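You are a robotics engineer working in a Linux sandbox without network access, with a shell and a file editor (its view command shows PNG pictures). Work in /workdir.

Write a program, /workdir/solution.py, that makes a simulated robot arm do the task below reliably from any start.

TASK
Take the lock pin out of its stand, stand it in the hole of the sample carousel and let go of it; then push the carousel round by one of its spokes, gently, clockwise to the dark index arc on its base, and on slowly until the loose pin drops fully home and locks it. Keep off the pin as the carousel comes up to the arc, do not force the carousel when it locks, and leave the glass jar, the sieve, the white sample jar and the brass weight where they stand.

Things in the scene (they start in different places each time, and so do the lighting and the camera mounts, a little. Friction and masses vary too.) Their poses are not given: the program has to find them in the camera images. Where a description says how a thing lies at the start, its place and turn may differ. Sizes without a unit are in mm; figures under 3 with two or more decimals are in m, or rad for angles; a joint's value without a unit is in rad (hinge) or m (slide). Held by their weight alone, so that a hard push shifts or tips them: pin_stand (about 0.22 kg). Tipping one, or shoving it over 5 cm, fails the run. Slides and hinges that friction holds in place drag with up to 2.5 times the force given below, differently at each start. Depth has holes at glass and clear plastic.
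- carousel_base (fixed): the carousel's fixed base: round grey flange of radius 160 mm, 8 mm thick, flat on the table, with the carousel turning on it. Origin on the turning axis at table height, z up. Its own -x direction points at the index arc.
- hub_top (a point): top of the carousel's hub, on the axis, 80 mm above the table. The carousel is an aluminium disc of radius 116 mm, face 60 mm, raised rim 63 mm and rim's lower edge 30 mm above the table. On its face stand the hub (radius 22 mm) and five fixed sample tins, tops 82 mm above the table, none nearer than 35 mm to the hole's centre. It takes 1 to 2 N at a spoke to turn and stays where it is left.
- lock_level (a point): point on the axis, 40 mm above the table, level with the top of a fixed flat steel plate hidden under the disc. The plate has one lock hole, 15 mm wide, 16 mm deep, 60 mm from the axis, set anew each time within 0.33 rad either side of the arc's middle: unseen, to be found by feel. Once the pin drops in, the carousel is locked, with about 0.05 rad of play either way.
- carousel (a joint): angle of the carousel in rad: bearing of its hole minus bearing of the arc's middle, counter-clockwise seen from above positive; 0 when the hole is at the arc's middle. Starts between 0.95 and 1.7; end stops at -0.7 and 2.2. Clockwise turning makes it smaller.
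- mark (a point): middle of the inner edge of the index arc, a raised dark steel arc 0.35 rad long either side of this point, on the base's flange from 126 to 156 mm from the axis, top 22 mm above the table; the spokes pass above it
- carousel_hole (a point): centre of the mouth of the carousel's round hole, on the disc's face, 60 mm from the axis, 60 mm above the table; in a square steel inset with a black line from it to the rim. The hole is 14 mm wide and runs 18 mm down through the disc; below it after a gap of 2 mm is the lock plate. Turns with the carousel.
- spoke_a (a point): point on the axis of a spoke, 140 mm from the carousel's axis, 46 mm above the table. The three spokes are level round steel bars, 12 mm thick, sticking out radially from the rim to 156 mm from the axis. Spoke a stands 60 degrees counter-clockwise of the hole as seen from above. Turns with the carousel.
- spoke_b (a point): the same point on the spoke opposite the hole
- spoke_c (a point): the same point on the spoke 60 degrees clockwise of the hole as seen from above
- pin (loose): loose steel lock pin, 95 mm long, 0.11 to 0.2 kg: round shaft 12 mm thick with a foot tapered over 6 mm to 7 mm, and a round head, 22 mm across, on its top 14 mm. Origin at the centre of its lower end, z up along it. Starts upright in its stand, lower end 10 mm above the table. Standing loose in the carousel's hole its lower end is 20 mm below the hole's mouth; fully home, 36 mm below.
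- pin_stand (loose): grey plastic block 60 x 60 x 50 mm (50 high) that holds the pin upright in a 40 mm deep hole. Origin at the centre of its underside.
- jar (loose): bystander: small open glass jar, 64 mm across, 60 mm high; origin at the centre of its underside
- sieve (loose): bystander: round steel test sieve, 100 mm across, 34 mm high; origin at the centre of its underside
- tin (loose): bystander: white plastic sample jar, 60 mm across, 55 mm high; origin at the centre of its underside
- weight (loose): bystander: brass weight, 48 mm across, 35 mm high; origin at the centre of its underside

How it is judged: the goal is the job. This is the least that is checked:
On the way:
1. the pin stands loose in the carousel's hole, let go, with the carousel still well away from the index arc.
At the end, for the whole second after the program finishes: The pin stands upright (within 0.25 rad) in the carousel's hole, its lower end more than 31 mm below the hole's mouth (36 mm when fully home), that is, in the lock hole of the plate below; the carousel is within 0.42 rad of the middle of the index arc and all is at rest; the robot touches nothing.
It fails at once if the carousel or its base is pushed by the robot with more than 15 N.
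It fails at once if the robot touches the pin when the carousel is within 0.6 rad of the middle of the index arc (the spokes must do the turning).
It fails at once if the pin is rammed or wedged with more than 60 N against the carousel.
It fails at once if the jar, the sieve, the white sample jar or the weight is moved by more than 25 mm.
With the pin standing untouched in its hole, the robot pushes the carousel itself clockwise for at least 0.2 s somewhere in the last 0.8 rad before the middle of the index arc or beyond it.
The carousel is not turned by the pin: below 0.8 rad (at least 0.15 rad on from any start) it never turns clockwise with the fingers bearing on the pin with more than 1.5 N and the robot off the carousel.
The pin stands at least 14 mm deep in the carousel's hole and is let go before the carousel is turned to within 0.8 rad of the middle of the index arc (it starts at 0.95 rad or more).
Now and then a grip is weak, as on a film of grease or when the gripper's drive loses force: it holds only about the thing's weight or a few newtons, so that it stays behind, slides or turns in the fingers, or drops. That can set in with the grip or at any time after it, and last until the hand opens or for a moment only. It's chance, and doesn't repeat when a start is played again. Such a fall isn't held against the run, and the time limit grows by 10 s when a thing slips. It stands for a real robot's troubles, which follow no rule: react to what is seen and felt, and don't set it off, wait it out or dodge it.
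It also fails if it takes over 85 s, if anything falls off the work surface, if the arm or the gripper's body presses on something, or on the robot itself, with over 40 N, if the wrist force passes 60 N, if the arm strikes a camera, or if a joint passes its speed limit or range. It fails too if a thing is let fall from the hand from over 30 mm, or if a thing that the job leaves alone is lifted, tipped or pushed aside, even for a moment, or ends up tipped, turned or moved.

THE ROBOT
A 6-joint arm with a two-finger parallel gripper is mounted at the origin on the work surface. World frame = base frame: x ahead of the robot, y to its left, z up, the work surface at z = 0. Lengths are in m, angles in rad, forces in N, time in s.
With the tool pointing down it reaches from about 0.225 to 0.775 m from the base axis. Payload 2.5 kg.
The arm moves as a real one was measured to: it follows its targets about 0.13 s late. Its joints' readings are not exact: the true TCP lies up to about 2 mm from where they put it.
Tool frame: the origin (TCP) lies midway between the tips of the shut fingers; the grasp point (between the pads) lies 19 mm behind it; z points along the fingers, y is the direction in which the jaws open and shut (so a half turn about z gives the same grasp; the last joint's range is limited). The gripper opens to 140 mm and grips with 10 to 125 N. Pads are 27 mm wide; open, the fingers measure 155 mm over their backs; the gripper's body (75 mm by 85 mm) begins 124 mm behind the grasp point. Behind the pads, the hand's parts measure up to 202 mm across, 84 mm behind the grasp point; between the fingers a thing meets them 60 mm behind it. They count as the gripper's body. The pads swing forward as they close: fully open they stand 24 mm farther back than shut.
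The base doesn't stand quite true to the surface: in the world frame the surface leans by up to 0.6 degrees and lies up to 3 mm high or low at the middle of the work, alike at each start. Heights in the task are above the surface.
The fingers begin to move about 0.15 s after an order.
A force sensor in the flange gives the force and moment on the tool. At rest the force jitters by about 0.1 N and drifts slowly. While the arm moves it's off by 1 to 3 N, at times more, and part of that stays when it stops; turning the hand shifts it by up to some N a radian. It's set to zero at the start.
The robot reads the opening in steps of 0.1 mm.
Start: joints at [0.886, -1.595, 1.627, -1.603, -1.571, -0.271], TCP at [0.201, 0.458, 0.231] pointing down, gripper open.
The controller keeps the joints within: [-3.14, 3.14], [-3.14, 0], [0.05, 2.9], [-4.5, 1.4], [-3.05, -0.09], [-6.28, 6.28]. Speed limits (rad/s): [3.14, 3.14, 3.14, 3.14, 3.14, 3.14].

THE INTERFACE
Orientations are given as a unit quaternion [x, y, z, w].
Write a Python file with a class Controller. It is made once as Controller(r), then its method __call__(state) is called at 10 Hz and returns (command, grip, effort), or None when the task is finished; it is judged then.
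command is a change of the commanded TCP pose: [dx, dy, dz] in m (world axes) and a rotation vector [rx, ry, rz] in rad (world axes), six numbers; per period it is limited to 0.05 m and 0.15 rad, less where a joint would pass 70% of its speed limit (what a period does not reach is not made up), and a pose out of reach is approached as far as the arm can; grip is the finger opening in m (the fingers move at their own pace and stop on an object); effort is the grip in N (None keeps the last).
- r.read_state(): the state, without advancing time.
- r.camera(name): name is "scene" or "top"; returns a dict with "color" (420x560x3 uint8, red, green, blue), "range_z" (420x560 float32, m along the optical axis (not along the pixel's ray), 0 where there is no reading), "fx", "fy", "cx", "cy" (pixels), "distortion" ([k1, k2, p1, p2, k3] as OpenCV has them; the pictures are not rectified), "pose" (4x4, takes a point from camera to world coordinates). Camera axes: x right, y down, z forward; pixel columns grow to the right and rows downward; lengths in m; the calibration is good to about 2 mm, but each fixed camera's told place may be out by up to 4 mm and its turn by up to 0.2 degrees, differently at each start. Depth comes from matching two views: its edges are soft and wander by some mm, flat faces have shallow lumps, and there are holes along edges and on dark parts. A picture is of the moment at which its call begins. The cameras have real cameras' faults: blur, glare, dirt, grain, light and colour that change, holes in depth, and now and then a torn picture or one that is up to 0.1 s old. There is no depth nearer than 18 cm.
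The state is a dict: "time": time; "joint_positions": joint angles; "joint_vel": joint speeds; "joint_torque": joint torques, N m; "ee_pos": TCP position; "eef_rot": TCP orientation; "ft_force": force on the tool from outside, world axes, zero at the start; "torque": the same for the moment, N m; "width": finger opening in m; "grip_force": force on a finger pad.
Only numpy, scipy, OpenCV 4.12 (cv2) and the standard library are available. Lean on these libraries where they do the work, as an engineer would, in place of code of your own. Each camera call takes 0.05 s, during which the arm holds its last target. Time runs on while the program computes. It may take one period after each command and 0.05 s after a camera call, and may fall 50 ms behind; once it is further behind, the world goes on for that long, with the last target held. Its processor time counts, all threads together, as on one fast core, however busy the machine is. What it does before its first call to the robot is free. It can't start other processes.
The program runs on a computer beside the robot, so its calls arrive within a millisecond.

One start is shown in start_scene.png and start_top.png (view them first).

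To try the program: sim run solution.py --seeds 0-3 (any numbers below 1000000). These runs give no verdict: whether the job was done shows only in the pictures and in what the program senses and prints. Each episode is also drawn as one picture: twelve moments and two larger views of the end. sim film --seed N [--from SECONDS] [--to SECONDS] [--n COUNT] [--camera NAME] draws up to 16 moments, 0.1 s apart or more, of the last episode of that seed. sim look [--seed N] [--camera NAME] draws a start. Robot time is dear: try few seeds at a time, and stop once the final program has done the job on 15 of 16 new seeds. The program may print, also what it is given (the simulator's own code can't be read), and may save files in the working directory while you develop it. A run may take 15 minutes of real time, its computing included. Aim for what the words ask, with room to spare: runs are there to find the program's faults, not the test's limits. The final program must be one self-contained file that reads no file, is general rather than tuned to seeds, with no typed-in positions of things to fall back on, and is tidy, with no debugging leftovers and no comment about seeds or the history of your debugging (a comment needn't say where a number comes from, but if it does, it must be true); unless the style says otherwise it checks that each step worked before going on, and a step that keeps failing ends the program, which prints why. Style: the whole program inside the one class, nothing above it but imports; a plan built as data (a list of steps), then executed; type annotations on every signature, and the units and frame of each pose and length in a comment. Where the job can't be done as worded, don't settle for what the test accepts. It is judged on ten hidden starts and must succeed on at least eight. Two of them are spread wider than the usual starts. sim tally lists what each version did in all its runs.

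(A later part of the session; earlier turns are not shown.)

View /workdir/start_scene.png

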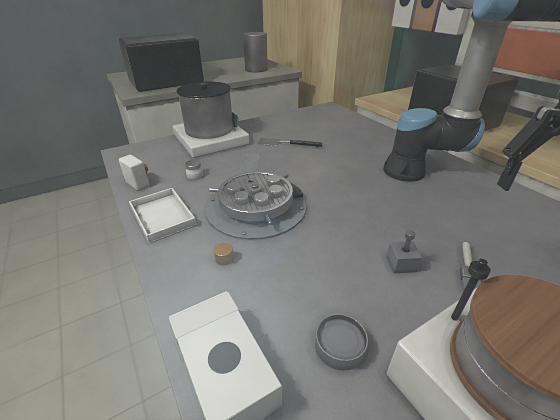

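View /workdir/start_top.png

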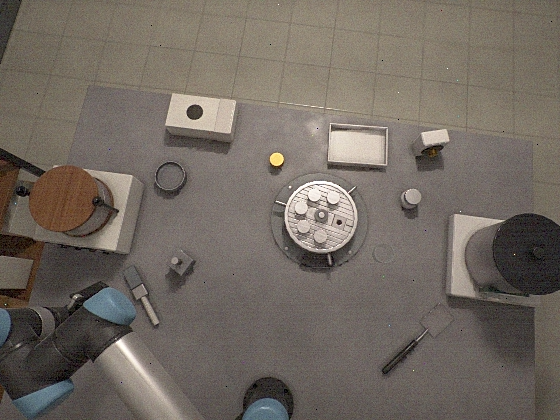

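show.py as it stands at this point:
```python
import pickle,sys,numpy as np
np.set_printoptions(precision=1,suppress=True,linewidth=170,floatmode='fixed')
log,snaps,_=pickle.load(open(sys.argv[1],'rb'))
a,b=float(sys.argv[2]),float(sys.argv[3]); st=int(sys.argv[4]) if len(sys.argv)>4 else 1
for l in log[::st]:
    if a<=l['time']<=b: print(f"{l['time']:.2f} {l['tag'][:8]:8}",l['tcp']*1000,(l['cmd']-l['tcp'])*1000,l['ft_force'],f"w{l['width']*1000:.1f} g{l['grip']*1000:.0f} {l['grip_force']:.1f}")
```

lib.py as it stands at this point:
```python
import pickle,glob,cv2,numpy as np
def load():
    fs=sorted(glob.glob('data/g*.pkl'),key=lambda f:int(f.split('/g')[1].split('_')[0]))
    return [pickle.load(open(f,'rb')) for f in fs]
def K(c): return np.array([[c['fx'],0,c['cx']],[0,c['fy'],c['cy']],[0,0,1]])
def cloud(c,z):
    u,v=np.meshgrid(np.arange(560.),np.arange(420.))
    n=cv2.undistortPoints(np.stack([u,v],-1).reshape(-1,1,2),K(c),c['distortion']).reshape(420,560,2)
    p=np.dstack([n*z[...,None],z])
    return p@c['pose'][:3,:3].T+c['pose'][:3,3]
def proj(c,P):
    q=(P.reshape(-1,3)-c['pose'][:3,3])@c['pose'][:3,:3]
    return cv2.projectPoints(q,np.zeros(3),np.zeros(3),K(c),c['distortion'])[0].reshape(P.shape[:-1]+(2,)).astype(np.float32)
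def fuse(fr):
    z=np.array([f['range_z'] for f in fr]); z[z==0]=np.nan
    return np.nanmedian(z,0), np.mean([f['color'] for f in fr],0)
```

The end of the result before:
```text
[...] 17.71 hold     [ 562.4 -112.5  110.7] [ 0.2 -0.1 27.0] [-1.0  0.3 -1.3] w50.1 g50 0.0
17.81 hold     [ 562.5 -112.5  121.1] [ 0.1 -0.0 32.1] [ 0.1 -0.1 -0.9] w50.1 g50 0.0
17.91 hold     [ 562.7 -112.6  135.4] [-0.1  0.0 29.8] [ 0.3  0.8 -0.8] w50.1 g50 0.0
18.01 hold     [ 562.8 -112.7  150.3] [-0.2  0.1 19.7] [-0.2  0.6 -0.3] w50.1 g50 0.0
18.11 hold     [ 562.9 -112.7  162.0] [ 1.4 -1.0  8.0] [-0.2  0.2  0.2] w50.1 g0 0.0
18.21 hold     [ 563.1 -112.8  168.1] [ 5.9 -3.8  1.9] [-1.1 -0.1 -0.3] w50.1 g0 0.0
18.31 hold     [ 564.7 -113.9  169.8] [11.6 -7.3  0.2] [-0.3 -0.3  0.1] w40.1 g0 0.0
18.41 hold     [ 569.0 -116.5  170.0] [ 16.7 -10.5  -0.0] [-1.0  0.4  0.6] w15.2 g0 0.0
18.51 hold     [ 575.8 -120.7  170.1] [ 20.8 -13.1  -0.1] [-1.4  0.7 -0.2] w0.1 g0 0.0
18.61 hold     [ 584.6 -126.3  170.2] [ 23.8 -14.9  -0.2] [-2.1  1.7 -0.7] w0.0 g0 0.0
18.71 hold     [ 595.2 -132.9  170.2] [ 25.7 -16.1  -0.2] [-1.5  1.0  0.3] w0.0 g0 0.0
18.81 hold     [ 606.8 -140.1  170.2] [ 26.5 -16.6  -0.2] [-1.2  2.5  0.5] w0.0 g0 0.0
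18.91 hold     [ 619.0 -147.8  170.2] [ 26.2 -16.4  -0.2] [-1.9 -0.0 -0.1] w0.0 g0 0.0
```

```bash
cd /workdir; python3 show.py data/last.pkl 19 40; cp data/last.pkl data/r0.pkl
cat > snaps.py <<'E'
import pickle,sys,numpy as np,cv2
from lib import *
log,snaps,_=pickle.load(open(sys.argv[1],'rb'))
rows=[]
for tag,st,im in snaps[:6]:
    r=[]
    for n in ('scene','top'):
        c=im[n][0]; u,v=proj(c,np.array([[st['ee_pos'][0],st['ee_pos'][1],.1]]))[0].astype(int)
        sl=np.s_[max(v-50,0):v+50,max(u-60,0):u+60]; z=c['range_z'][sl]; zc=(st['ee_pos']-c['pose'][:3,3])@c['pose'][:3,2]
        h=cv2.applyColorMap(np.clip((z-zc)/.4*255+128,0,255).astype(np.uint8),cv2.COLORMAP_TURBO); h[z==0]=0
        r+=[cv2.resize(c['color'][sl][...,::-1],(420,350),interpolation=cv2.INTER_CUBIC),cv2.resize(h,(420,350),interpolation=0)]
    rows.append(np.hstack(r))
cv2.imwrite('pics/h.png',np.vstack(rows))
E
python3 snaps.py data/r0.pkl
```

View /workdir/pics/film_9_0.png

View /workdir/pics/h.png

```text
19.01 hold     [ 631.2 -155.4  170.2] [ 24.8 -15.5  -0.2] [-3.8 -1.0 -1.1] w0.0 g0 0.0
19.11 hold     [ 643.1 -162.9  170.1] [ 22.3 -13.9  -0.1] [-4.4 -0.9 -0.0] w0.0 g0 0.0
19.21 hold     [ 654.0 -169.7  170.1] [ 18.7 -11.7  -0.1] [-4.5 -0.5  0.8] w0.0 g0 0.0
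19.31 hold     [ 663.4 -175.6  170.0] [14.0 -8.7 -0.0] [-5.7 -1.4 -0.4] w0.0 g0 0.0
19.41 hold     [ 670.9 -180.3  170.0] [ 8.2 -5.1  0.0] [-4.7 -1.3 -0.8] w0.0 g0 0.0
19.51 hold     [ 675.9 -183.5  170.0] [ 3.2 -1.9 -2.0] [-4.4 -1.8  0.1] w0.0 g0 0.0
19.61 hold     [ 678.3 -185.0  169.6] [ 0.7 -0.4 -7.2] [-4.4 -0.6 -0.2] w0.0 g0 0.0
19.71 hold     [ 679.0 -185.4  167.7] [  0.1  -0.0 -13.7] [-5.3 -1.4  0.9] w0.0 g0 0.0
19.81 hold     [ 679.2 -185.4  162.7] [ -0.1   0.0 -19.7] [-4.8 -1.6  0.2] w0.0 g0 0.0
19.91 hold     [ 679.2 -185.5  154.8] [ -0.1   0.0 -24.5] [-5.1 -1.9  0.7] w0.0 g0 0.0
20.01 hold     [ 679.3 -185.4  144.4] [ -0.2   0.0 -27.9] [-5.1 -1.1 -0.3] w0.0 g0 0.0
20.11 hold     [ 679.2 -185.5  132.1] [ -0.2   0.1 -30.1] [-4.1 -2.7  0.4] w0.0 g0 0.0
20.21 hold     [ 679.2 -185.5  118.5] [ -0.2   0.1 -31.0] [-5.8 -1.5  0.6] w0.0 g0 0.0
20.31 hold     [ 679.2 -185.5  104.3] [ -0.1   0.1 -30.6] [-4.8 -0.7 -0.2] w0.0 g0 0.0
20.41 hold     [ 679.2 -185.5   89.9] [ -0.1   0.1 -29.0] [-5.1 -0.7 -0.1] w0.0 g0 0.0
20.51 hold     [ 679.2 -185.4   76.1] [ -0.1   0.0 -26.0] [-5.5 -1.7 -0.4] w0.0 g0 0.0
20.61 hold     [ 679.1 -185.4   63.3] [ -0.0   0.0 -21.8] [-4.2 -1.2 -0.6] w0.0 g0 0.0
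20.71 hold     [ 679.1 -185.4   52.2] [  0.0  -0.0 -16.2] [-4.7 -1.2 -1.3] w0.0 g0 0.0
20.81 hold     [ 679.0 -185.4   43.4] [ 0.1 -0.0 -9.4] [-6.1 -1.8 -0.1] w0.0 g0 0.0
20.91 hold     [ 679.0 -185.4   37.6] [ 0.1 -0.0 -3.6] [-5.2 -1.6 -1.2] w0.0 g0 0.0
21.01 hold     [ 679.0 -185.4   34.8] [ 0.1 -0.1 -0.8] [-5.4 -1.1 -0.3] w0.0 g0 0.0
21.11 hold     [ 679.0 -185.4   34.1] [ 0.1 -0.0 -0.1] [-4.9 -1.6  0.4] w0.0 g0 0.0
21.21 hold     [ 679.1 -185.4   34.0] [ 0.0  0.0 -0.0] [-5.2 -1.4  0.1] w0.0 g0 0.0
21.31 hold     [ 679.1 -185.4   34.0] [ 0.0 -0.0 -0.0] [-5.3 -1.4 -0.0] w0.0 g0 0.0
21.61 hold     [ 679.1 -185.4   34.0] [-0.0 -0.0  0.0] [-5.2 -1.2  0.2] w0.0 g0 0.0
21.71 hold     [ 679.1 -185.4   34.0] [-0.0 -0.0  0.0] [-5.1 -1.2  0.1] w0.0 g0 0.0
21.81 push     [ 679.1 -185.4   34.0] [-1.8 -1.2 -0.0] [-5.2 -1.4  0.2] w0.0 g0 0.0
21.91 push     [ 678.8 -185.6   34.0] [-3.3 -2.1 -0.0] [-4.8 -1.3  0.8] w0.0 g0 0.0
22.01 push     [ 677.5 -186.4   34.0] [-3.8 -2.4  0.0] [-4.9 -0.7  0.3] w0.0 g0 0.0
22.11 push     [ 675.8 -187.5   34.0] [-3.9 -2.4  0.0] [-4.6 -1.5 -0.0] w0.0 g0 0.0
22.21 push     [ 674.0 -188.6   34.0] [-4.0 -2.3  0.0] [-4.4 -1.1 -0.7] w0.0 g0 0.0
22.31 push     [ 672.2 -189.7   34.0] [-4.0 -2.3 -0.0] [-4.3 -0.8 -0.1] w0.0 g0 0.0
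22.41 push     [ 670.3 -190.8   34.0] [-4.0 -2.2 -0.0] [-4.3 -0.8 -0.2] w0.0 g0 0.0
22.51 push     [ 668.5 -191.9   34.0] [-4.1 -2.2  0.0] [-4.5 -0.6  0.2] w0.0 g0 0.0
22.61 push     [ 666.6 -192.9   34.0] [-4.1 -2.1 -0.0] [-5.4 -1.1  0.2] w0.0 g0 0.0
22.71 push     [ 665.0 -193.7   34.1] [-4.4 -2.2 -0.1] [-0.9  0.2 -1.0] w-0.0 g0 1.4
22.81 push     [ 663.1 -194.6   34.1] [-4.5 -2.2 -0.1] [-1.9  0.7 -0.9] w-0.0 g0 1.4
22.91 push     [ 661.2 -195.5   34.1] [-4.5 -2.1 -0.1] [-1.9  0.9 -0.3] w-0.0 g0 1.5
23.01 push     [ 659.3 -196.3   34.1] [-4.6 -2.2 -0.1] [-1.6  1.1 -0.7] w-0.0 g0 1.8
23.11 push     [ 657.3 -197.2   34.0] [-4.5 -2.1 -0.0] [-2.5  0.5 -0.5] w-0.0 g0 1.2
23.21 push     [ 655.4 -198.0   34.0] [-4.6 -2.0 -0.0] [-1.8  1.8 -0.8] w-0.0 g0 1.5
23.31 push     [ 653.4 -198.8   34.0] [-4.6 -2.0 -0.0] [-1.6  1.8 -1.0] w-0.0 g0 1.5
23.41 push     [ 651.4 -199.6   34.0] [-4.6 -2.0 -0.0] [-1.3  1.5 -0.8] w-0.0 g0 1.5
23.51 push     [ 649.4 -200.3   34.0] [-4.6 -1.9 -0.0] [-1.3  2.4 -0.8] w-0.0 g0 1.5
23.61 push     [ 647.4 -201.0   34.0] [-4.7 -1.9 -0.0] [-0.9  1.5 -1.4] w-0.0 g0 1.5
23.71 push     [ 645.4 -201.6   34.0] [-4.7 -1.8 -0.0] [-1.9  1.6 -0.6] w-0.0 g0 1.5
23.81 push     [ 643.4 -202.3   34.0] [-4.7 -1.8 -0.0] [-0.6  2.4 -1.0] w-0.0 g0 1.5
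23.91 push     [ 641.3 -202.9   34.0] [-4.7 -1.8  0.0] [-0.6  2.2 -1.0] w-0.0 g0 1.5
24.01 push     [ 639.3 -203.5   34.0] [-4.7 -1.7  0.0] [-1.4  2.4 -0.9] w-0.0 g0 1.5
24.11 push     [ 637.2 -204.1   34.0] [-4.8 -1.6  0.0] [-0.4  3.1 -0.8] w-0.0 g0 1.5
24.21 push     [ 635.2 -204.6   34.0] [-4.8 -1.6  0.0] [-0.5  2.5 -0.8] w-0.0 g0 1.5
24.31 push     [ 633.1 -205.1   34.0] [-4.8 -1.5 -0.0] [-0.4  1.6 -0.8] w-0.0 g0 1.5
24.41 push     [ 631.0 -205.6   34.0] [-4.8 -1.4 -0.0] [-0.7  2.2 -0.6] w-0.0 g0 1.5
24.51 push     [ 629.0 -206.1   34.0] [-4.8 -1.3 -0.0] [-0.9  2.0 -0.6] w-0.0 g0 1.5
24.61 push     [ 626.9 -206.5   34.0] [-4.9 -1.3 -0.0] [ 0.4  2.8 -0.4] w-0.0 g0 1.5
24.71 push     [ 624.8 -206.9   34.0] [-4.9 -1.2 -0.0] [-0.8  2.2 -1.0] w-0.0 g0 1.5
25.01 push     [ 622.0 -207.4   34.0] [-4.2 -1.0 -0.0] [-0.2  1.9 -0.9] w-0.0 g0 1.5
25.11 push     [ 620.5 -207.6   34.0] [-4.8 -1.0 -0.0] [ 0.2  2.5 -1.6] w-0.0 g0 1.5
25.21 push     [ 618.5 -207.8   34.0] [-4.9 -1.0 -0.0] [ 0.4  2.3 -0.5] w-0.0 g0 1.5
25.31 push     [ 616.4 -208.1   34.0] [-4.9 -0.9 -0.0] [ 0.3  2.1 -0.3] w-0.0 g0 1.5
25.41 push     [ 614.3 -208.4   34.0] [-4.9 -0.8 -0.0] [ 0.6  2.9 -1.0] w-0.0 g0 1.5
25.51 push     [ 612.1 -208.6   34.0] [-5.0 -0.7 -0.0] [ 0.7  1.6 -0.6] w-0.0 g0 1.5
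25.61 push     [ 610.0 -208.7   34.1] [-5.0 -0.6 -0.1] [ 1.2  1.8 -1.2] w-0.0 g0 1.5
25.71 push     [ 607.9 -208.9   34.1] [-5.0 -0.6 -0.1] [ 0.0  2.2 -0.6] w-0.0 g0 1.5
25.81 push     [ 605.8 -209.0   34.0] [-5.0 -0.5 -0.0] [ 0.7  2.1 -0.7] w-0.0 g0 1.5
25.91 push     [ 603.7 -209.0   34.0] [-5.0 -0.4 -0.0] [ 1.0  2.0 -0.7] w-0.0 g0 1.5
26.01 push     [ 601.5 -209.1   34.1] [-5.0 -0.3 -0.1] [ 0.7  1.7 -0.2] w-0.0 g0 1.5
26.11 push     [ 599.4 -209.1   34.1] [-5.0 -0.2 -0.1] [ 1.7  1.4 -0.3] w-0.0 g0 1.5
26.21 push     [ 597.3 -209.1   34.1] [-5.0 -0.2 -0.1] [ 1.0  1.3 -1.6] w-0.0 g0 1.5
26.31 push     [ 595.1 -209.0   34.0] [-5.0 -0.1 -0.0] [ 1.5  1.6 -1.6] w-0.0 g0 1.5
26.41 push     [ 593.0 -208.9   34.1] [-5.0 -0.0 -0.1] [ 1.4  1.4 -1.1] w-0.0 g0 1.5
26.51 push     [ 590.9 -208.8   34.0] [-5.0  0.1 -0.0] [ 1.6  1.9 -0.8] w-0.0 g0 1.5
26.61 push     [ 588.8 -208.7   34.1] [-5.0  0.2 -0.1] [ 1.6  1.6 -0.8] w-0.0 g0 1.5
26.71 push     [ 586.6 -208.5   34.0] [-4.9  0.2 -0.0] [ 1.6  1.6 -1.6] w-0.0 g0 1.5
26.81 push     [ 584.5 -208.3   34.1] [-5.0  0.3 -0.1] [ 1.6  1.1 -1.3] w-0.0 g0 1.5
26.91 push     [ 582.4 -208.0   34.1] [-4.9  0.4 -0.1] [ 1.7  2.1 -1.5] w-0.0 g0 1.5
27.01 push     [ 580.3 -207.8   34.1] [-4.9  0.5 -0.1] [ 2.0  1.1 -0.8] w-0.0 g0 1.5
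27.11 back     [ 578.2 -207.4   34.1] [ 0.1 -0.4 -0.1] [ 3.1  1.9 -1.5] w-0.0 g0 1.5
27.21 back     [ 576.9 -207.3   34.1] [ 4.3 -1.1 -0.1] [ 0.7  1.5 -0.7] w-0.0 g0 1.2
27.31 back     [ 578.2 -207.7   34.1] [ 3.1 -0.6 -0.1] [-1.1  0.2 -0.9] w-0.0 g0 0.0
27.41 back     [ 580.4 -208.2   34.0] [ 0.9 -0.2 -0.0] [-1.1  0.1  0.2] w-0.0 g0 0.0
27.51 back     [ 581.1 -208.3   34.0] [ 0.2 -0.0 -0.0] [-0.9  0.9  0.4] w-0.0 g0 0.0
27.61 back     [ 581.2 -208.3   34.0] [ 0.0 -0.0  0.0] [-1.6  0.4  0.2] w-0.0 g0 0.0
27.71 back     [ 581.3 -208.3   34.0] [ 0.0 -0.0  5.7] [-1.7  0.6  0.5] w-0.0 g0 0.0
28.01 back     [ 581.2 -208.2   34.8] [ 0.1 -0.1 20.1] [-1.5  0.2 -0.7] w-0.0 g0 0.0
28.11 back     [ 581.0 -208.2   40.4] [ 0.3 -0.1 36.6] [-1.6  0.2 -1.6] w-0.0 g0 0.0
28.21 back     [ 581.1 -208.3   54.0] [ 0.2 -0.1 49.3] [-2.3  1.5 -1.1] w-0.0 g0 0.0
28.31 back     [ 581.3 -208.4   74.4] [-0.0  0.1 56.3] [-2.0  0.5 -1.0] w-0.0 g0 0.0
28.41 back     [ 581.6 -208.5   99.4] [-0.3  0.2 57.6] [-2.4 -1.0  0.1] w-0.0 g0 0.0
28.51 back     [ 581.7 -208.6  126.2] [-0.4  0.3 52.9] [-2.6 -1.1 -0.3] w-0.0 g0 0.0
28.61 back     [ 581.8 -208.6  152.1] [-0.5  0.3 42.2] [-1.1 -0.3 -0.9] w-0.0 g0 0.0
28.71 back     [ 581.8 -208.6  174.3] [-0.5  0.3 25.7] [-1.2  0.9  0.7] w-0.0 g0 0.0
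28.81 back     [ 581.7 -208.6  190.1] [-0.4  0.2  9.9] [-1.6  0.0  1.1] w-0.0 g0 0.0
28.91 back     [ 581.6 -208.5  197.7] [-0.3  0.2  2.3] [-1.6  0.1  0.9] w-0.0 g0 0.0
29.01 back     [ 581.4 -208.4  199.6] [-0.1  0.1  0.4] [-1.0  0.3  0.1] w-0.0 g0 0.0
29.11 back     [ 581.3 -208.3  199.9] [-0.0  0.0  0.1] [-1.5 -0.2  0.0] w-0.0 g0 0.0
29.21 back     [ 581.3 -208.3  200.0] [-0.0 -0.0  0.0] [-1.3  0.0 -0.4] w-0.0 g0 0.0
```

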